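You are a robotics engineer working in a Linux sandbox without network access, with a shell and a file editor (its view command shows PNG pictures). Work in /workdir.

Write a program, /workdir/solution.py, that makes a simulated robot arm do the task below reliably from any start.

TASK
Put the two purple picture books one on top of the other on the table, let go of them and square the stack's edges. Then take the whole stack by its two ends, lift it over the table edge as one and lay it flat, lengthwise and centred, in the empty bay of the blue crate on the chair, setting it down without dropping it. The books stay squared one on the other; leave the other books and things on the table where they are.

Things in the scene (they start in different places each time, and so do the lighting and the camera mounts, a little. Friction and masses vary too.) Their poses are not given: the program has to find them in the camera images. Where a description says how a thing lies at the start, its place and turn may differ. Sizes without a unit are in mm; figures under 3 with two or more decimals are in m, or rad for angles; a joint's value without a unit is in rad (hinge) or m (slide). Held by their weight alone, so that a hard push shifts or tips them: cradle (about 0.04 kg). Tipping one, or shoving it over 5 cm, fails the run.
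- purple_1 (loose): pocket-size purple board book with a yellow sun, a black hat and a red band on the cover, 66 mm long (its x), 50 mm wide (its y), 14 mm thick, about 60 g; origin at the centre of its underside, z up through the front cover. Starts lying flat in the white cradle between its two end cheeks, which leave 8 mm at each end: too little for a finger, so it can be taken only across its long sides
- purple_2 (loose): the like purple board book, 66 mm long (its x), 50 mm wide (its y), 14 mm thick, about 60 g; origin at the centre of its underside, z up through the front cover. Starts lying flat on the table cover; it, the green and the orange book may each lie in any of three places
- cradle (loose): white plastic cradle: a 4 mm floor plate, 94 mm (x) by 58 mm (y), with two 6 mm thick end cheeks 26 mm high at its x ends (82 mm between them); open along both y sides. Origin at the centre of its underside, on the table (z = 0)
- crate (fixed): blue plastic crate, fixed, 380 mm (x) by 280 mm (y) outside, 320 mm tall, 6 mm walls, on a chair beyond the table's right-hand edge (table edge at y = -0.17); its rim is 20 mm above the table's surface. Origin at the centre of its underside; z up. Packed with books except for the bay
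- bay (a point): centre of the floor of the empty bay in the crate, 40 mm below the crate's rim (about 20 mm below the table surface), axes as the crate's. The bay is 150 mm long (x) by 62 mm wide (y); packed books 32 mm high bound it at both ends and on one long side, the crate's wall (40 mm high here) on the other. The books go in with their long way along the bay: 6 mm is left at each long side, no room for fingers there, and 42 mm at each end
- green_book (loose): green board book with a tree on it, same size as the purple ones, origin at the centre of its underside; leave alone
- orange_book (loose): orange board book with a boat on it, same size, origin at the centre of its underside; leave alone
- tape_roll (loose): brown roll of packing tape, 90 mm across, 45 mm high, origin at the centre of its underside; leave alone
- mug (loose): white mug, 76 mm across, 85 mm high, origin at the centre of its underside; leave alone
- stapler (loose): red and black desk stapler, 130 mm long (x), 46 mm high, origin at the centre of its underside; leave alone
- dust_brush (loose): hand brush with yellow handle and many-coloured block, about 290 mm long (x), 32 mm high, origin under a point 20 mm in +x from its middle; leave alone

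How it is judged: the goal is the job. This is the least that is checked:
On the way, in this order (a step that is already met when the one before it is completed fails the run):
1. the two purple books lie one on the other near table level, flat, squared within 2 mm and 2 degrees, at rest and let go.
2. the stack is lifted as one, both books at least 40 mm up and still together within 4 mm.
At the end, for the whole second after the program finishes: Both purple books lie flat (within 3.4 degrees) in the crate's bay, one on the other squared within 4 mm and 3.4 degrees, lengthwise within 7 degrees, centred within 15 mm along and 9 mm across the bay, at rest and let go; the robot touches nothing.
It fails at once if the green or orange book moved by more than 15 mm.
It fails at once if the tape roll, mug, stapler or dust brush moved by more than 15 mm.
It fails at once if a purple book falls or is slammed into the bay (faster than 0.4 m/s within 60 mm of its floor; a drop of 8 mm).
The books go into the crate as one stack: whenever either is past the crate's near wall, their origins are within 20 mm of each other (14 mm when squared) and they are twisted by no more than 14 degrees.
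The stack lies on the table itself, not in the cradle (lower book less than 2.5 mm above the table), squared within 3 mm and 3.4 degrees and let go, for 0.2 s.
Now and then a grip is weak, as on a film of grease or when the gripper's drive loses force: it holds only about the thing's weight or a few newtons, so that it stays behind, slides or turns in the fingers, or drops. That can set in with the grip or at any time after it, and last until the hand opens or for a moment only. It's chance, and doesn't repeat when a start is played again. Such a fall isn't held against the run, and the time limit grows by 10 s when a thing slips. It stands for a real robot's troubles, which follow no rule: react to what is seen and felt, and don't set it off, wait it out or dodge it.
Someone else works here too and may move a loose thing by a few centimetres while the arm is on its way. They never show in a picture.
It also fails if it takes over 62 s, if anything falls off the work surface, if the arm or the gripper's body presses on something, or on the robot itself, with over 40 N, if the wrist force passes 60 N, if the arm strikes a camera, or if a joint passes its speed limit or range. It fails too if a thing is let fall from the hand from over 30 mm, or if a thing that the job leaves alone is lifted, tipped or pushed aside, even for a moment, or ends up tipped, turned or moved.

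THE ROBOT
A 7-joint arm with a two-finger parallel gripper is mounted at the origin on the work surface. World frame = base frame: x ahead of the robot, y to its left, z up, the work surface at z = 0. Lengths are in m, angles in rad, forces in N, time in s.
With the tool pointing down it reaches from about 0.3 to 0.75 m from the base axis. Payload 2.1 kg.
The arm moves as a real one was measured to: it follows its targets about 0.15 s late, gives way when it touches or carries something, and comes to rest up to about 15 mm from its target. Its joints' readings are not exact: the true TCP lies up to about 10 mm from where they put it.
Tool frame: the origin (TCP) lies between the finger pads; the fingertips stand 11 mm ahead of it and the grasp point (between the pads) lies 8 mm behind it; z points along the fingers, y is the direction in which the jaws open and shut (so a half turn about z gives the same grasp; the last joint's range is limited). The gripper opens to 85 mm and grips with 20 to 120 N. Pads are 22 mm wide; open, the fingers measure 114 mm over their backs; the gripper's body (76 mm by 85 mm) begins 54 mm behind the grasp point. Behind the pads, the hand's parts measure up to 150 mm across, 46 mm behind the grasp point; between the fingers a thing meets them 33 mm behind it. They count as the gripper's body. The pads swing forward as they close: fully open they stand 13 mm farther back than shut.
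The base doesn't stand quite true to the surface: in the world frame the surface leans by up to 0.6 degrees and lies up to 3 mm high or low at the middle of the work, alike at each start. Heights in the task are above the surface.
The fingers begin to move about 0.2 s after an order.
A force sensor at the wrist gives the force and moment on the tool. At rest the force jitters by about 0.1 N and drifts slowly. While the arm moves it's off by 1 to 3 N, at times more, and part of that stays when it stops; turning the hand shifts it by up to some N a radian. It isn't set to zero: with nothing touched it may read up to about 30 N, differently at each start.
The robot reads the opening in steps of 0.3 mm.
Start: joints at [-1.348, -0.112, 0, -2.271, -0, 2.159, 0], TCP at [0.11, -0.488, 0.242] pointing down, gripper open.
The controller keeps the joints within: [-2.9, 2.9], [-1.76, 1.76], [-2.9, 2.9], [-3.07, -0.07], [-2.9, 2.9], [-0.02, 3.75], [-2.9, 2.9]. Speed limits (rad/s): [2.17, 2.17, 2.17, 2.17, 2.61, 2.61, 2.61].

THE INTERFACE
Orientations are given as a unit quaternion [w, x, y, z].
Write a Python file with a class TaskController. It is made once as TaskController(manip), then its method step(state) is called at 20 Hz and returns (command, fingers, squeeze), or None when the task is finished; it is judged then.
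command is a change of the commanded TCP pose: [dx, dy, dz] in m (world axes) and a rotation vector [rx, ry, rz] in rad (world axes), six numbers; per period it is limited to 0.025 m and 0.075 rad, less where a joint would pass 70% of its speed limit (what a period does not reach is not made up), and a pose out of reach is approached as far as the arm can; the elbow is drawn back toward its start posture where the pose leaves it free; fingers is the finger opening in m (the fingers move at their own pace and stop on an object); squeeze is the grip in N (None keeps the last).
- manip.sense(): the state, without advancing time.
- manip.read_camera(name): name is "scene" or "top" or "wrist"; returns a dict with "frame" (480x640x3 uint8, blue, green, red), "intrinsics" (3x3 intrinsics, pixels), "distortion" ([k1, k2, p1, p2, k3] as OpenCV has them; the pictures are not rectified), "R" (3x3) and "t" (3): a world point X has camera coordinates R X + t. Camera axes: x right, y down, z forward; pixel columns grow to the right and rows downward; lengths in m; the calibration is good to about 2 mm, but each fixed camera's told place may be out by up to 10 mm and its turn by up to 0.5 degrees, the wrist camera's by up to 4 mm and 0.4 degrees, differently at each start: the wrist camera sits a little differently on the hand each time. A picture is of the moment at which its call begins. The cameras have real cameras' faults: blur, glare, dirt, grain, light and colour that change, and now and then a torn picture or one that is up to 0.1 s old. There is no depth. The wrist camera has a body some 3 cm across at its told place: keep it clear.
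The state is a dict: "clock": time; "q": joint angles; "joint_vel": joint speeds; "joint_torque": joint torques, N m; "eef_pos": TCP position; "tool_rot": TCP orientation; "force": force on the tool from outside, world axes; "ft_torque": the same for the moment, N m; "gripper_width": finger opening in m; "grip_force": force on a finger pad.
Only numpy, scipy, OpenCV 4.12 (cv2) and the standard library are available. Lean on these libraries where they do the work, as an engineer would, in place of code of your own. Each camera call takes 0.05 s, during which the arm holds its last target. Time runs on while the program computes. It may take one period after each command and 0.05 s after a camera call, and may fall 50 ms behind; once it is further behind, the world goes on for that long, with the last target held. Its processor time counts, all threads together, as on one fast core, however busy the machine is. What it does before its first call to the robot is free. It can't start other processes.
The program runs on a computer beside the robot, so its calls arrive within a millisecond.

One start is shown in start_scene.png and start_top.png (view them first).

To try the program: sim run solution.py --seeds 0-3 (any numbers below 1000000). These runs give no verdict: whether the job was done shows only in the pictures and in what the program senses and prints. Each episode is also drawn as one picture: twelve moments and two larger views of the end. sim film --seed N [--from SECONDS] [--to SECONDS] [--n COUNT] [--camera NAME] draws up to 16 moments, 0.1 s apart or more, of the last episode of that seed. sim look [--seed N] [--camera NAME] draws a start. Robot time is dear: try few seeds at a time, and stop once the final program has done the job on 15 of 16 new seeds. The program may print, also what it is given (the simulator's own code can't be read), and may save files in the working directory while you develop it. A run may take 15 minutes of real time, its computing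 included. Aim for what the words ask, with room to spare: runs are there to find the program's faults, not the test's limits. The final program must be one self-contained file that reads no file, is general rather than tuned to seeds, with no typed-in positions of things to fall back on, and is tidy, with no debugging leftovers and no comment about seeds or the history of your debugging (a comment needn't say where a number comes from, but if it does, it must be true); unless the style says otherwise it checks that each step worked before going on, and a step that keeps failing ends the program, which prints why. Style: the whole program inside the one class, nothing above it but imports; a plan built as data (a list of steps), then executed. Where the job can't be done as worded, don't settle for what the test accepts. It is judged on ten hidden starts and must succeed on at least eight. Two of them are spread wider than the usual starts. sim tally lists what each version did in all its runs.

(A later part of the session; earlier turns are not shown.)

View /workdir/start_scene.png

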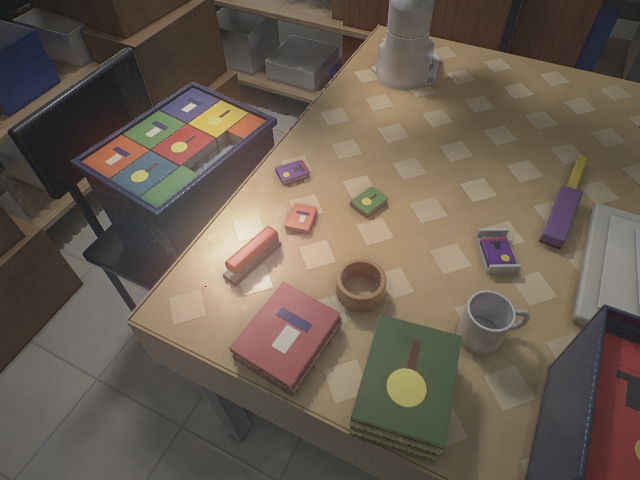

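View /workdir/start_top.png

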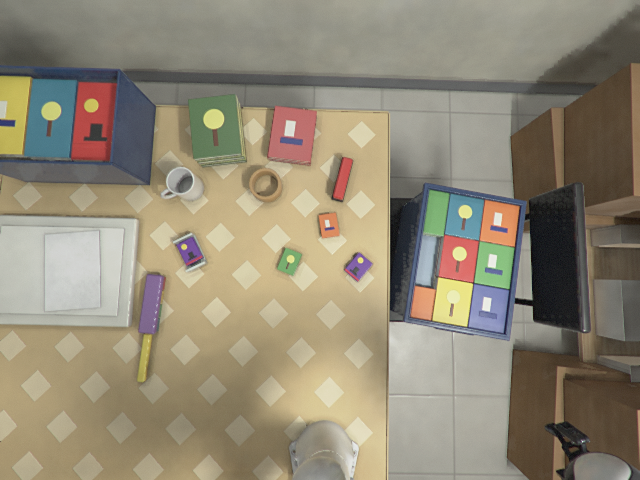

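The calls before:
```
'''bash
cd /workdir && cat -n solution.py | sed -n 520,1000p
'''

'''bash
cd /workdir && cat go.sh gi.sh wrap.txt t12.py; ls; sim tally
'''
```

```text
   520	    def books_in(self, fixed_views, wrist_view=None):
   521	        """The purple covers in these pictures, surest first, each with every fixed camera's sign of a cradle."""
   522	        books = []
   523	        if wrist_view is not None:
   524	            centre = np.r_[wrist_view.eye[:2], 0.025]
   525	            for cover in self.find_covers(wrist_view, centre, (0.25, 0.25), np.linspace(0.94, 1.06, 5), 6):
   526	                pose, share = self.fit_cover(wrist_view, cover.pose)
   527	                if share > 0.4 or cover.match > 0.7:
   528	                    books.append(SimpleNamespace(pose=pose, cradled=[]))
   529	        sightings = [(cover, view) for view in fixed_views
   530	                     for cover in self.find_covers(view, np.array([0.52, 0.02, 0.018]), (0.3, 0.54), (1.0,), 14)]
   531	        for cover, view in sorted(sightings, key=lambda sighting: -sighting[0].match):
   532	            if cover.match > 0.55:
   533	                same = [book for book in books if np.linalg.norm((cover.pose - book.pose)[:2]) < 0.055]
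   534	                if not same:
   535	                    books.append(SimpleNamespace(pose=cover.pose, cradled=[]))
   536	                (same or books)[-1].cradled.append(self.cradled(view, cover.pose))
   537	        return books
   538	
   539	    def cradled(self, view, book):
   540	        """How much whiter it is just beyond a book's ends than farther around it."""
   541	        image, _, _ = self.plan_view(view, book[:3] + [0, 0, 0.004], (0.07, 0.07), 0.002, book[3])
   542	        tan = np.log((image[..., 2] + 25) / (image[..., 0] + 25))
   543	        y, x = np.abs(np.mgrid[-35:36, -35:36]) * 0.002
   544	        return np.median(tan[np.maximum(x, y) > 0.058]) - np.median(tan[(x > 0.037) & (x < 0.048) & (y < 0.023)])
   545	
   546	    def outline(self, book, margin, depth):
   547	        """Mask of where a block under the cover, grown by margin, is in the last wrist picture."""
   548	        x, y = self.LENGTH / 2 + margin, self.WIDTH / 2 + margin
   549	        corners = np.array([(a, b, c) for a in (-x, x) for b in (-y, y) for c in (0, -depth)])
   550	        hull = cv2.convexHull(self.project(self.view, self.placed(book, corners)).round().astype(np.int32))
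   551	        return cv2.fillConvexPoly(np.zeros((480, 640), np.uint8), hull, 1) > 0
   552	
   553	    def purple_mask(self, book):
   554	        """Where the last wrist picture is about as purple as the book's cover, and not reddish."""
   555	        image = self.view.image
   556	        purple = self.purpleness(image)
   557	        cover = np.percentile(purple[self.outline(book, -0.003, 0)], 60)
   558	        return (purple > max(0.45 * cover, 0.08)) & (image[..., 0] > 0.9 * image[..., 2])
   559	
   560	    def overhangs(self, book, tolerance):
   561	        """Whether purple shows outside the block that two squared books would fill."""
   562	        band = self.outline(book, tolerance + 0.004, 2 * self.THICK) & ~self.outline(book, tolerance, 2 * self.THICK)
   563	        return self.purple_mask(book)[band].mean() > 0.07
   564	
   565	    def lengthwise_slip(self, book):
   566	        """How far along its length the book underneath sticks out from under this one."""
   567	        x, y = np.meshgrid(np.arange(-0.07, 0.0701, 0.001), np.linspace(-0.015, 0.015, 9))
   568	        pixels = self.project(self.view, self.placed(book, np.dstack([x, y, np.full_like(x, -self.THICK)])))
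   569	        shown = self.purple_mask(book) & ~self.outline(book, 0.001, self.THICK)
   570	        out = x[0, self.sample(shown.astype(np.float32), pixels).mean(0) > 0.25]
   571	        farthest = max(out, key=abs, default=0.0)
   572	        return farthest - np.sign(farthest) * self.LENGTH / 2
   573	
   574	    def has_book_under(self, book):
   575	        """Whether a second book's lower edge shows on the side facing the camera, with nothing purple beyond."""
   576	        side = np.sign(self.rotation(book).inv().apply(self.view.eye - book[:3])[1])
   577	        depths = np.arange(0.022, 0.05, 0.001)
   578	        x, z = np.meshgrid(np.linspace(-0.025, 0.025, 21), -depths)
   579	        edge = np.dstack([x, np.full_like(x, side * self.WIDTH / 2), z])
   580	        pixels = self.project(self.view, self.placed(book, edge))
   581	        beyond = depths > 0.038
   582	        if self.sample(self.purple_mask(book).astype(np.float32), pixels[beyond]).mean() > 0.15:
   583	            return False
   584	        colours = np.log(np.median(self.sample(self.view.image, pixels), axis=1) + 25)
   585	        contrast = np.linalg.norm(colours - np.median(colours[beyond], axis=0), axis=1)
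   586	        return contrast[depths < 0.032].max() > 0.15
   587	
   588	    def twist(self, book):
   589	        """The lower book's turn against the upper, from its lower edge on the side facing the camera."""
   590	        side = np.sign(self.rotation(book).inv().apply(self.view.eye - book[:3])[1])
   591	        along, out = np.linspace(-0.027, 0.027, 19), np.linspace(-0.005, 0.005, 51)
   592	        x, y = np.meshgrid(along, side * (self.WIDTH / 2 + out), indexing="ij")
   593	        pixels = self.project(self.view, self.placed(book, np.dstack([x, y, np.full_like(x, -2 * self.THICK)])))
   594	        purple = cv2.GaussianBlur(self.purpleness(self.sample(self.view.image, pixels)), (0, 0), 2, sigmaY=0.7)
   595	        above = purple - purple[:, -5:].mean(1, keepdims=True)
   596	        edge = (np.cumsum(above[:, ::-1] > 0.4 * np.median(above.max(1)), axis=1) > 0).sum(1)
   597	        return side * theilslopes(edge * (out[1] - out[0]), along).slope
   598	
   599	    def clutter(self, book):
   600	        """Tree of the points around a book, in its own axes, that are redder or greener than the table."""
   601	        image, valid, to_world = self.plan_view(self.view, np.r_[book[:2], self.site[2]], (0.11, 0.11), 0.002)
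   602	        hue = np.log((image[..., 2] + 30) / (image[..., 1] + 30))
   603	        odd = ((np.abs(hue - np.median(hue[valid])) > 0.17) & valid).astype(np.uint8)
   604	        rows, columns = np.nonzero(cv2.morphologyEx(odd, cv2.MORPH_OPEN, np.ones((3, 3))))
   605	        points = (np.c_[columns, rows, np.ones(len(rows))] @ to_world.T - book[:2]) @ self.turn(book[3])
   606	        beside = (np.abs(points) > [self.LENGTH / 2 + 0.006, self.WIDTH / 2 + 0.006]).any(1)
   607	        return cKDTree(np.vstack([points[beside], [1, 1]]))
   608	
   609	    def footprint(self, grasp):
   610	        """Points that the open fingertips cover, in the book's axes."""
   611	        out = self.OPENING[grasp] / 2 + np.linspace(0, self.FINGER[0], 3)
   612	        points = np.array([(a, b) for a in np.linspace(-0.5, 0.5, 7) * self.FINGER[1] for b in np.r_[out, -out]])
   613	        return points @ self.turn(grasp).T
   614	
   615	    def roomier_grasp(self, book):
   616	        """How to take a book that may have fallen anywhere: by its sides, unless only its ends are free."""
   617	        clutter = self.clutter(book)
   618	        sides, ends = (clutter.query(self.footprint(grasp))[0].min() for grasp in (self.SIDES, self.ENDS))
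   619	        return self.ENDS if sides < 0.002 < ends and self.cradled(self.view, book) < 0.1 else self.SIDES
   620	
   621	    def way_to_room(self, book):
   622	        """The shortest move of the stack that leaves room for the fingers at its ends; None if none is needed."""
   623	        clutter = self.clutter(book)
   624	        if clutter.query(self.footprint(self.ENDS))[0].min() > 0.002:
   625	            return None
   626	        cover = np.mgrid[-1:1:9j, -1:1:7j].reshape(2, -1).T * [self.LENGTH / 2, self.WIDTH / 2]
   627	        needed = np.vstack([cover, self.footprint(self.SIDES), self.footprint(self.ENDS)])
   628	        shifts = np.mgrid[-0.03:0.03:13j, -0.03:0.03:13j].reshape(2, -1).T
   629	        room = clutter.query(shifts[:, None] + needed)[0].min(1)
   630	        shifts = shifts @ self.turn(book[3]).T
   631	        on_table = book[1] + shifts[:, 1] > self.TABLE_EDGE + 0.045
   632	        return shifts[np.argmax(on_table + np.minimum(room, 0.01) - 0.1 * np.linalg.norm(shifts, axis=1))]
   633	
   634	    def in_crate(self, book):
   635	        return book[1] < self.TABLE_EDGE - 0.02
   636	
   637	    def laid(self):
   638	        """The top cover's pose when the stack lies in the bay."""
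   639	        return np.r_[self.placed(self.bay, np.add(self.BAY_TRIM, [0, 0, self.FLOOR_Z + 2 * self.THICK])), self.bay[3:]]
   640	
   641	    def well_laid(self, book, most_tilt=0.1):
   642	        error = book - self.laid()
   643	        along, across = np.abs(error[:2] @ self.turn(self.bay[3]))
   644	        return (along < 0.011 and across < 0.008 and abs(error[2]) < 0.007 and abs(np.sin(error[3])) < 0.1
   645	                and self.tilt(book) < most_tilt)
   646	
   647	    # ------------------------------------------------------------------ motion
   648	
   649	    def move(self, end, speed=0.4, limit=18):
   650	        """A minimum-jerk move of the goal. It fails if the force changes by over limit or the load is lost."""
   651	        start, force = self.goal, np.median(self.forces, axis=0)
   652	        if self.touching:
   653	            limit += 15
   654	        length, angle = np.linalg.norm((end - start)[:3]), np.linalg.norm((end - start)[3:])
   655	        seconds = max(1.875 * length / speed, 1.875 * angle / 1.35, np.sqrt(length / 0.2), np.sqrt(angle / 0.7))
   656	        count = round(seconds / self.PERIOD + 0.3)
   657	        for i in range(1, count + 1):
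   658	            u = i / count
   659	            self.goal = start + (end - start) * u ** 3 * (10 - 15 * u + 6 * u * u)
   660	            self.touching = False
   661	            yield
   662	            self.require(self.held is None or not self.lost(), "the load slipped out of the fingers")
   663	            if np.linalg.norm(self.forces[-1] - force) > limit:
   664	                raise self.Bump("the hand bumped into something")
   665	
   666	    def rise(self, height, **how):
   667	        if height > 0:
   668	            yield from self.move(self.goal + [0, 0, height, 0, 0, 0], **how)
   669	
   670	    def feel_down(self, lowest):
   671	        """Creep down until something pushes back, which must happen above lowest."""
   672	        free = np.median(self.forces, axis=0)[2]
   673	        while min(self.forces[-1][2], self.forces[-2][2]) < free + 3 and self.forces[-1][2] < free + 6:
   674	            self.require(self.goal[2] > lowest - 0.003, "nothing is felt where a surface should be")
   675	            self.goal = self.goal - [0, 0, 0.02 * self.PERIOD, 0, 0, 0]
   676	            yield
   677	            self.require(self.held is None or not self.lost(), "the load slipped out of the fingers")
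   678	        self.stop()
   679	        self.touching = True
   680	
   681	    def stop(self):
   682	        """Halt the goal, no lower than the hand is."""
   683	        self.goal = np.r_[self.goal[:2], max(self.goal[2], self.pose[2]), self.goal[3:]]
   684	        self.path.extend([self.goal] * 3)
   685	
   686	    def settle(self, tolerance=0.01):
   687	        """Wait, for a second at most, until the hand is still and near its goal."""
   688	        still = 0
   689	        for _ in range(20):
   690	            still = still + 1 if self.speed < 0.014 else 0
   691	            if still >= 2 and self.distance(self.goal - self.pose) < tolerance:
   692	                return
   693	            yield
   694	
   695	    def wait(self, seconds):
   696	        for _ in range(round(seconds / self.PERIOD)):
   697	            yield
   698	
   699	    def servo(self):
   700	        """The command that takes the hand to self.goal.
   701	
   702	        The target is led by what the joints need to overcome friction, damping and inertia;
   703	        what error remains is learnt as self.sag.
   704	        """
   705	        correction = np.zeros(6)
   706	        if not self.touching:
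   707	            due = (self.aims[-2] + self.aims[-3]) / 2
   708	            pace = self.distance(self.aims[-1] - self.aims[0]) / (4 * self.PERIOD)
   709	            sag = self.sag + 0.13 / (1 + (pace / 0.14) ** 2) * (due - self.pose - self.sag)
   710	            correction = np.clip(sag, -self.MOST_SAG, self.MOST_SAG) - self.sag
   711	        self.sag += correction
   712	        self.aims.append(self.goal + self.sag)
   713	        self.path.append(self.goal)
   714	
   715	        jacobian, wrist = self.jacobians()
   716	        inverse = np.linalg.pinv(jacobian)
   717	        rate = inverse @ (self.path[2] - self.path[1]) / self.PERIOD
   718	        push = inverse @ (self.path[2] - 2 * self.path[1] + self.path[0]) / self.PERIOD ** 2
   719	        elbow_drift = -self.state["q"][2] * (np.eye(7) - inverse @ jacobian)[2]
   720	        travel = (rate + elbow_drift) * self.PERIOD + inverse @ correction
   721	        self.sliding = np.clip(self.sliding + travel / 0.0005, -1, 1)
   722	        inertia = self.JOINT_INERTIA + self.WRIST_MASS * wrist.T @ wrist
   723	        stiffness = self.JOINT_STIFFNESS + jacobian.T @ self.HAND_STIFFNESS @ jacobian
   724	        torque = self.FRICTION * self.sliding + self.DAMPING * rate + inertia @ push
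   725	        lead = jacobian @ np.linalg.solve(stiffness, torque)
   726	
   727	        change = self.aims[-1] + lead - self.sent
   728	        change /= max(1, np.linalg.norm(change[:3]) / 0.0245, np.linalg.norm(change[3:]) / 0.073)
   729	        turn = self.rotation(self.sent + change) * self.rotation(self.sent).inv()
   730	        self.sent = self.sent + change
   731	        return np.r_[change[:3], turn.as_rotvec()]
   732	
   733	    def jacobians(self):
   734	        """Change of the hand's pose, and of the wrist's place, per change of each joint."""
   735	        frame, origin, axes, origins = np.eye(3), np.zeros(3), [], []
   736	        for (a, d, alpha), angle in zip(self.LINKS, self.state["q"]):
   737	            origin = origin + a * frame[:, 0]
   738	            frame = frame @ Rotation.from_euler("XZ", [alpha, angle]).as_matrix()
   739	            origin = origin + d * frame[:, 2]
   740	            axes.append(frame[:, 2])
   741	            origins.append(origin)
   742	        levers = self.pose[:3] - np.array(origins)
   743	        hand = np.c_[np.cross(axes, levers), np.fliplr(axes)]
   744	        return hand.T, np.cross(axes, levers + [0, 0, self.WRIST_HEIGHT]).T
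   745	
   746	    # ------------------------------------------------------------------- poses
   747	
   748	    def hand_pose(self, state):
   749	        rotation = Rotation.from_quat(state["tool_rot"], scalar_first=True) * self.DOWN.inv()
   750	        return np.r_[state["eef_pos"], self.angles(rotation, 0 if self.pose is None else self.pose[3])]
   751	
   752	    @staticmethod
   753	    def rotation(pose):
   754	        return Rotation.from_euler("zyx", pose[3:])
   755	
   756	    @staticmethod
   757	    def angles(rotation, near):
   758	        """A rotation's yaw and tilts, the yaw within half a turn of near."""
   759	        yaw, *tilts = rotation.as_euler("zyx")
   760	        return np.r_[near + (yaw - near + np.pi) % (2 * np.pi) - np.pi, tilts]
   761	
   762	    @staticmethod
   763	    def turn(yaw):
   764	        return np.array([[np.cos(yaw), -np.sin(yaw)], [np.sin(yaw), np.cos(yaw)]])
   765	
   766	    @staticmethod
   767	    def tilt(pose):
   768	        return np.hypot(pose[4], pose[5])
   769	
   770	    @staticmethod
   771	    def distance(change):
   772	        """Size of a change of pose, a turn counted at the rim of the hand."""
   773	        return np.hypot(np.linalg.norm(change[:3]), 0.08 * np.linalg.norm(change[3:]))
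   774	
   775	    def level(self, place, offset, z, yaw):
   776	        """The untilted pose at place plus an offset in its own axes."""
   777	        return np.r_[place[:2] + self.turn(yaw) @ offset, z, yaw, 0, 0]
   778	
   779	    def placed(self, pose, points):
   780	        return points @ self.rotation(pose).as_matrix().T + pose[:3]
   781	
   782	    # ------------------------------------------------------------------ models
   783	
   784	    def cover_art(self):
   785	        """Points spread over the cover, which of them are purple, and the pattern of their colours."""
   786	        x, y = (a.ravel() for a in np.meshgrid(np.arange(-30, 31, 3.0), np.arange(-21, 22, 3.0)))
   787	        points = np.c_[x, y] / 1000
   788	        colours = np.tile(self.PURPLE, (len(x), 1))
   789	        colours[np.linalg.norm(points - self.SUN, axis=1) < self.SUN_RADIUS] = self.YELLOW
   790	        colours[(x > -23.6) & (((x < -18.5) & (abs(y) < 13)) | ((x < -3.1) & (abs(y) < 7)))] = self.BLACK
   791	        colours[x < -26.6] = self.RED
   792	        return points, (colours == self.PURPLE).all(1), self.pattern(colours)
   793	
   794	    @staticmethod
   795	    def pattern(colours):
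   796	        """Colours made ready for correlation, with brightness counting little so that shadows do too."""
   797	        logs = np.log(colours + 25)
   798	        logs = logs - 0.7 * logs.mean(-1, keepdims=True)
   799	        logs = logs - logs.mean(-2, keepdims=True)
   800	        return logs / (np.linalg.norm(logs, axis=(-2, -1), keepdims=True) + 1e-6)
   801	
   802	    @staticmethod
   803	    def edge_points(lines, spacing):
   804	        """Sample lines (from, to, height, colour change), in mm, into points, normals and colour changes.
   805	
   806	        A normal points to the right of its line. A change is in (blue, green, red, saturation), along the normal.
   807	        """
   808	        points, normals, changes = [], [], []
   809	        for a, b, z, change in lines:
   810	            a, b = np.array([*a, z]) / 1000, np.array([*b, z]) / 1000
   811	            length = np.linalg.norm(b - a)
   812	            count = max(1, round(length / spacing))
   813	            points += [a + (b - a) * (i + 0.5) / count for i in range(count)]
   814	            normals += [np.cross(b - a, [0, 0, 1]) / length] * count
   815	            changes += [np.array(change) / np.linalg.norm(change)] * count
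   816	        return np.array(points), np.array(normals), np.array(changes)
   817	
   818	    def cover_edge_model(self):
   819	        """Edges of the cover and of its picture, each with the purple on its left."""
   820	        off = (-1, 2, -1, 0)
   821	        hat, band, sun = (np.r_[colour - self.PURPLE, 0] for colour in (self.BLACK, self.RED, self.YELLOW))
   822	        angle = np.linspace(2 * np.pi, 0, 25)
   823	        ring = 1000 * (self.SUN + self.SUN_RADIUS * np.c_[np.cos(angle), np.sin(angle)])
   824	        lines = [((-24, -25), (31, -25), off), ((33, -23), (33, 23), off), ((31, 25), (-24, 25), off),
   825	                 ((-26.6, 24), (-26.6, -24), band), ((-23.6, -12), (-23.6, 12), hat),
   826	                 ((-17, 7), (-4.5, 7), hat), ((-3.1, 6), (-3.1, -6), hat), ((-4.5, -7), (-17, -7), hat),
   827	                 ((-23, 13), (-19, 13), hat), ((-19, -13), (-23, -13), hat)]
   828	        lines += [(a, b, sun) for a, b in zip(ring, ring[1:])]
   829	        return self.edge_points([(a, b, 0, change) for a, b, change in lines], 0.002)
   830	
   831	    def crate_line_model(self):
   832	        """Edges of the crate from above, about the bay's centre; the four nearest the bay come first."""
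   833	        rim, packed = 1000 * self.RIM_Z, 1000 * self.PACKED_Z
   834	        less_blue, paler = (-1, 0, 1, 0), (0, 0, 0, -1)
   835	        lines = [((-76, -26), (-76, 26), packed, paler), ((76, 26), (76, -26), packed, paler),
   836	                 ((72, -32.5), (-72, -32.5), packed, paler), ((120, 46.7), (-120, 46.7), rim, less_blue)]
   837	        outer = [(-120, 47), (-180, 47), (-180, -253), (220, -253), (220, 47), (120, 47)]
   838	        inner = [(204, 31), (204, -237), (-164, -237), (-164, 31), (204, 31)]
   839	        return lines + [(a, b, rim, less_blue) for ring in (outer, inner) for a, b in zip(ring, ring[1:])]
   840	
   841	    # ------------------------------------------------------------------ vision
   842	
   843	    def look(self, name):
   844	        """An undistorted picture, its projection matrix, the camera's place, and the hand's pose at the time."""
   845	        hand = self.hand_pose(self.manip.sense())
   846	        shot = self.manip.read_camera(name)
   847	        if name not in self.maps:
   848	            self.maps[name] = cv2.initUndistortRectifyMap(shot["intrinsics"], shot["distortion"], None,
   849	                                                          shot["intrinsics"], (640, 480), cv2.CV_16SC2)
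   850	        image = cv2.remap(shot["frame"], *self.maps[name], cv2.INTER_LINEAR, borderMode=cv2.BORDER_REPLICATE)
   851	        return SimpleNamespace(image=cv2.GaussianBlur(image.astype(np.float32), (0, 0), 0.7), hand=hand,
   852	                               matrix=shot["intrinsics"] @ np.c_[shot["R"], shot["t"]], eye=-shot["R"].T @ shot["t"])
   853	
   854	    @staticmethod
   855	    def project(view, points):
   856	        pixels = points @ view.matrix[:, :3].T + view.matrix[:, 3]
   857	        return pixels[..., :2] / pixels[..., 2:]
   858	
   859	    @staticmethod
   860	    def sample(image, pixels):
   861	        return cv2.remap(image, pixels.astype(np.float32), None, cv2.INTER_LINEAR)
   862	
   863	    @staticmethod
   864	    def purpleness(image):
   865	        blue, green, red = np.moveaxis(image, -1, 0)
   866	        return (np.minimum(blue, red) - green) / (green + 40)
   867	
   868	    def plan_view(self, view, centre, half, scale, yaw=0.0):
   869	        """The picture laid on the level plane through centre, its valid part, and the map from pixel to x, y."""
   870	        size = np.round(2 * np.array(half) / scale).astype(int) + 1
   871	        axes = self.turn(yaw) * scale
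   872	        to_world = np.c_[axes, centre[:2] - axes @ (size - 1) / 2]
   873	        warp = view.matrix @ np.vstack([to_world, [0, 0, centre[2]], [0, 0, 1]])
   874	        flags = cv2.INTER_LINEAR | cv2.WARP_INVERSE_MAP
   875	        image = cv2.warpPerspective(view.image, warp, tuple(size), flags=flags, borderMode=cv2.BORDER_REPLICATE)
   876	        valid = cv2.warpPerspective(np.ones((480, 640), np.uint8), warp, tuple(size), flags=flags)
   877	        return image, valid > 0, to_world
   878	
   879	    def find_covers(self, view, centre, half, scales, most):
   880	        """Purple covers around centre, best first: a sun on purple, and the turn about it that matches the art."""
   881	        step = 0.002
   882	        image, valid, to_world = self.plan_view(view, centre, half, step)
   883	        image = cv2.GaussianBlur(image, (0, 0), 0.6)
   884	        radius = np.hypot(*np.mgrid[-7:8, -7:8]) * step
   885	        disc, ring = radius < 0.006, (radius > 0.0095) & (radius < 0.0145)
   886	        disc, ring = disc / disc.sum(), ring / ring.sum()
   887	        spot = cv2.filter2D(2 * np.log(image[..., 1] + 30) - np.log(image[..., 0] + 30), -1, disc - ring)
   888	        sunny = np.minimum(spot, 4 * cv2.filter2D(self.purpleness(image), -1, ring) + 0.3) * valid
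   889	        rows, columns = np.nonzero((sunny == cv2.dilate(sunny, np.ones((9, 9)))) & (sunny > 0.1))
   890	        yaws = np.radians(np.arange(-180, 180, 5.0))
   891	        points, plain, pattern = self.art
   892	        spun = np.einsum("ijy,nj->yni", self.turn(yaws), points - self.SUN) / step
   893	        covers = []
   894	        for i in np.argsort(-sunny[rows, columns])[:most]:
   895	            low = np.maximum([rows[i] - 3, columns[i] - 3], 0)
   896	            patch = spot[low[0]:rows[i] + 4, low[1]:columns[i] + 4]
   897	            moments = cv2.moments(np.maximum(patch - 0.7 * patch.max(), 0))
   898	            sun = low[::-1] + np.array([moments["m10"], moments["m01"]]) / moments["m00"]
   899	            match = np.einsum("ync,nc->y", self.pattern(self.sample(image, sun + spun)), pattern)
   900	            near = (match.argmax() + np.arange(-2, 3)) % len(yaws)
   901	            seen = self.sample(image, np.concatenate([sun + scale * spun[near] for scale in scales]))
   902	            match = np.einsum("ync,nc->y", self.pattern(seen), pattern)
   903	            best = match.argmax()
   904	            if match[best] > 0.45 and self.purpleness(np.median(seen[best, plain], axis=0)) > 0.02:
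   905	                scale, yaw = scales[best // len(near)], yaws[near[best % len(near)]]
   906	                place = view.eye + (np.r_[to_world @ [*sun, 1], centre[2]] - view.eye) / scale
   907	                place[:2] -= self.turn(yaw) @ self.SUN
   908	                covers.append(SimpleNamespace(pose=np.r_[place, yaw, 0, 0], match=match[best]))
   909	        return sorted(covers, key=lambda c: -c.match)
   910	
   911	    def fit_cover(self, view, pose):
   912	        """Refine a cover's pose, leaving out the borders along which the book's side shows."""
   913	        points, normals, changes = self.cover_edges
   914	        border = (np.abs(points[:, :2]) > [self.LENGTH / 2 - 1e-4, self.WIDTH / 2 - 1e-4]).any(1)
   915	        facing = ((self.rotation(pose).inv().apply(view.eye - pose[:3]) - points) * normals).sum(1) > 0.005
   916	        keep = ~(border & facing)
   917	        return self.fit_edges(view, (points[keep], normals[keep], changes[keep]), pose,
   918	                              (0.0035, 0.002, 0.0015), (0.02, 0.02, 0.02, 0.2, 0.07, 0.07))
   919	
   920	    def find_crate(self, view, centre, half, yaws, step):
   921	        """The bay's pose, within half of centre, at which the crate's lines best lie on the picture's edges."""
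   922	        points, normals, _ = self.edge_points(self.crate_lines, step)
   923	        low, high = points[:, :2].min(0), points[:, :2].max(0)
   924	        cells = np.round((points[:, :2] - low) / step).astype(int)
   925	        stencil = np.zeros((cells[:, 1].max() + 1, cells[:, 0].max() + 1, 2), np.float32)
   926	        weights = np.where(points[:, 2] < self.RIM_Z - 0.001, 2, 1)
   927	        stencil[cells[:, 1], cells[:, 0], np.abs(normals[:, 1]).round().astype(int)] = weights
   928	        found = []
   929	        for yaw in yaws:
   930	            middle = np.r_[centre[:2] + self.turn(yaw) @ (low + high) / 2, self.RIM_Z - 0.003]
   931	            image, valid, to_world = self.plan_view(view, middle, (high - low) / 2 + half, step, yaw)
   932	            gx, gy = (np.sqrt(cv2.transform(cv2.Sobel(np.sqrt(image), -1, *order) ** 2, np.ones((1, 3))))
   933	                      for order in ((1, 0), (0, 1)))
   934	            edges = np.maximum(np.tanh(np.dstack([gx - gy, gy - gx]) / 6), 0) * valid[..., None]
   935	            _, score, _, corner = cv2.minMaxLoc(cv2.matchTemplate(edges, stencil, cv2.TM_CCORR))
   936	            found.append(SimpleNamespace(pose=np.r_[to_world @ [*(corner - low / step), 1], 0, yaw, 0, 0],
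   937	                                         match=score / stencil.sum()))
   938	        return max(found, key=lambda c: c.match)
   939	
   940	    def fit_edges(self, view, edges, pose, reaches, slack):
   941	        """Move pose until the model's edges lie on the picture's. Returns it and the share of edges that do.
   942	
   943	        Each round looks for every edge within its reach; slack is how far off the pose's six numbers may be.
   944	        """
   945	        points, normals, changes = edges
   946	        start, slack = pose, np.array(slack)
   947	        for reach in reaches:
   948	            offsets = np.linspace(-reach, reach, 21)
   949	            rays = self.project(view, self.placed(pose, points[:, None] + offsets[:, None] * normals[:, None]))
   950	            along = self.project(view, self.placed(pose, points + 0.001 * np.cross(normals, [0, 0, 1]))) - rays[:, 10]
   951	            across = along[:, ::-1] * [1, -1] / np.linalg.norm(along, axis=1, keepdims=True)
   952	            colours = sum(self.sample(view.image, rays + k * along[:, None]) for k in (-0.6, 0, 0.6)) / 3
   953	            colours = np.dstack([colours, np.ptp(colours, axis=2)])
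   954	            stride = np.linalg.norm(rays[:, 11] - rays[:, 10], axis=1, keepdims=True)
   955	            strength = np.einsum("nkc,nc->nk", np.gradient(colours, axis=1), changes) / stride
   956	            peak = strength.argmax(1)
   957	            near = np.abs(np.arange(21) - peak[:, None]) * stride < 2
   958	            weight = near * np.maximum(strength - 0.6 * strength.max(1, keepdims=True), 0) + 1e-9
   959	            found = np.einsum("nk,nkd->nd", weight / weight.sum(1, keepdims=True), rays)
   960	            inside = ((rays > 1) & (rays < [638, 478])).all((1, 2))
   961	            good = inside & (strength.max(1) > 1.5) & (peak > 0) & (peak < 20)
   962	            if good.sum() < 30:
   963	                return pose, 0.0
   964	
   965	            def misfit(trial):
   966	                return ((self.project(view, self.placed(trial, points[good])) - found[good]) * across[good]).sum(1)
   967	
   968	            pose = start + slack * least_squares(
   969	                lambda u: np.r_[misfit(start + slack * u), 0.5 * u], (pose - start) / slack,
   970	                loss="soft_l1", f_scale=0.4, max_nfev=8, ftol=1e-3).x
   971	        return pose, (np.abs(misfit(pose)) < 1.3).sum() / len(points)
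```

```text
cat solution.py wrap.txt > dev.py; sim run dev.py --seeds $1
# seed step delay dur gap
(cat solution.py wrap.txt; echo "STEP='$2';DELAY=$3;DUR=$4;GAP=$5"; cat inj.txt) > dev_$1.py; sim run dev_$1.py --seeds $1


import pickle, os, time
np.set_printoptions(precision=1, suppress=True, linewidth=200)
Base = TaskController
class TaskController(Base):
    def __init__(s, m):
        s.L = []; s.P = []; s.ev = []; s.now = ''; s.minshare = 1
        class M:
            def sense(_): return m.sense()
            def read_camera(_, n):
                st = m.sense(); c = m.read_camera(n); s.P.append((n, st, c)); return c
        super().__init__(M())
        def w(n, a):
            def g():
                s.now = n; s.ev.append('%s@%.1f' % (n, s.state['clock']))
                return (yield from a())
            return g
        s.plan = [(n, w(n, a), f) for n, a, f in s.plan]
    def grip(s, b, g):
        yield from super().grip(b, g)
        s.ev.append('[w%.1f %s]' % (s.state['gripper_width'] * 1e3, s.held * 1e3))
    def set_down(s, t):
        yield from super().set_down(t)
        s.ev.append('[down %s %s]' % (s.touching, (s.placed(s.pose, s.held[:3]) - t[:3]) * 1e3))
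    def fit_edges(s, *a):
        p, q = super().fit_edges(*a); s.minshare = min(s.minshare, q); return p, q
    def well_laid(s, b, *a):
        e = b - s.laid(); e[:2] = e[:2] @ s.turn(s.bay[3]); e[3] = np.arctan(np.tan(e[3])); s.ev.append('[FINAL %s]' % (e * 1e3))
        return super().well_laid(b, *a)
    def step(s, st):
        try:
            r = super().step(st)
        except Exception:
            import traceback; print(traceback.format_exc()); r = None
        s.L.append((st, s.pose.copy(), s.goal.copy(), s.sag.copy(), s.opening, s.sent.copy(), s.now))
        if r is None or 61.0 < st['clock'] and not hasattr(s, 'fn'):
            s.fn = getattr(s, 'fn', f'd/r{time.time_ns()}.pkl'); pickle.dump((s.L, s.P), open(s.fn, 'wb'))
            print(' '.join(s.ev)); print('bias', s.side_bias, s.height_bias, 'minshare %.2f' % s.minshare, s.fn)
        return r
from off import *
fs=sorted(glob.glob('old/r*')+glob.glob('d/r*'),key=lambda f:f.split('/')[1])[2:]
for f in fs[-int(sys.argv[1]):]:
  L,P=pickle.load(open(f,'rb')); o=[];ts=np.array([l[0]['clock'] for l in L])
  for n,s,c in P[4:]:
    step=L[np.searchsorted(ts,s['clock']+1e-6)-1][6]
    if n!='wrist' or step not in('square ends','lift','carry') or s['eef_pos'][2]>.1: continue
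    t.pose=None;v=view(n,s,c);t.view=v
    cs=t.find_covers(v,np.r_[s['eef_pos'][:2],s['eef_pos'][2]+.018 if s['grip_force'] else .034],(.06,.06),np.linspace(.88,1.12,7),3)
    if cs: b,q=t.fit_cover(v,cs[0].pose);o.append('%s %.1f'%(step[:2],np.degrees(t.twist(b))))
  print(f[-8:-4],*o)
arm.py
armfit.npy
d
dev.py
dev_12.py
dev_13.py
dev_14.py
dev_15.py
dev_23.py
dev_24.py
dev_25.py
dev_26.py
dev_r.py
gi.sh
go.sh
inj.txt
m.png
m2.png
m3.png
mu.npy
off.py
old
pics
pl.py
probe.py
sheet.py
sid.py
sid2.py
sid3.py
sid4.py
sid5.py
solution.py
start_scene.png
start_top.png
t1.py
t10.py
t11.py
t12.py
t2.py
t3.py
t4.py
t5.py
t6.py
t7.py
t8.py
t9.py
tune.py
tune2.py
u.py
vis.py
wrap.txt
versions 1-7: 17 runs
version 8, dev_14.py: 1 runs, on seeds 14; peak wrist force 12 N, highest fall 49 mm, largest shift of a thing to be left alone 0 mm
version 9, dev_14.py: 1 runs, on seeds 14; peak wrist force 12 N, highest fall 41 mm, largest shift of a thing to be left alone 0 mm
version 10, dev_15.py: 1 runs, on seeds 15; peak wrist force 10 N, highest fall 0 mm, largest shift of a thing to be left alone 0 mm
version 11, dev_r.py: 1 runs, on seeds 16; peak wrist force 10 N, highest fall 1 mm, largest shift of a thing to be left alone 0 mm
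version 12, dev_r.py: 1 runs, on seeds 16; peak wrist force 11 N, highest fall 0 mm, largest shift of a thing to be left alone 0 mm
version 13, dev.py: 6 runs, on seeds 17-22; peak wrist force 13 N, highest fall 0 mm, largest shift of a thing to be left alone 0 mm
version 14, dev_r.py: 1 runs, on seeds 16; peak wrist force 11 N, highest fall 0 mm, largest shift of a thing to be left alone 0 mm
version 15, dev_23.py: 1 runs, on seeds 23; peak wrist force 13 N, highest fall 28 mm, largest shift of a thing to be left alone 0 mm
version 16, dev_24.py: 1 runs, on seeds 24; peak wrist force 14 N, highest fall 51 mm, largest shift of a thing to be left alone 0 mm
version 17, dev_25.py: 1 runs, on seeds 25; peak wrist force 13 N, highest fall 47 mm, largest shift of a thing to be left alone 0 mm
version 18, dev_26.py: 1 runs, on seeds 26; peak wrist force 12 N, highest fall 35 mm, largest shift of a thing to be left alone 0 mm
version 19, dev_r.py: 1 runs, on seeds 26; peak wrist force 9 N, highest fall 0 mm, largest shift of a thing to be left alone 0 mm
The program as it stands hasn't run.
```

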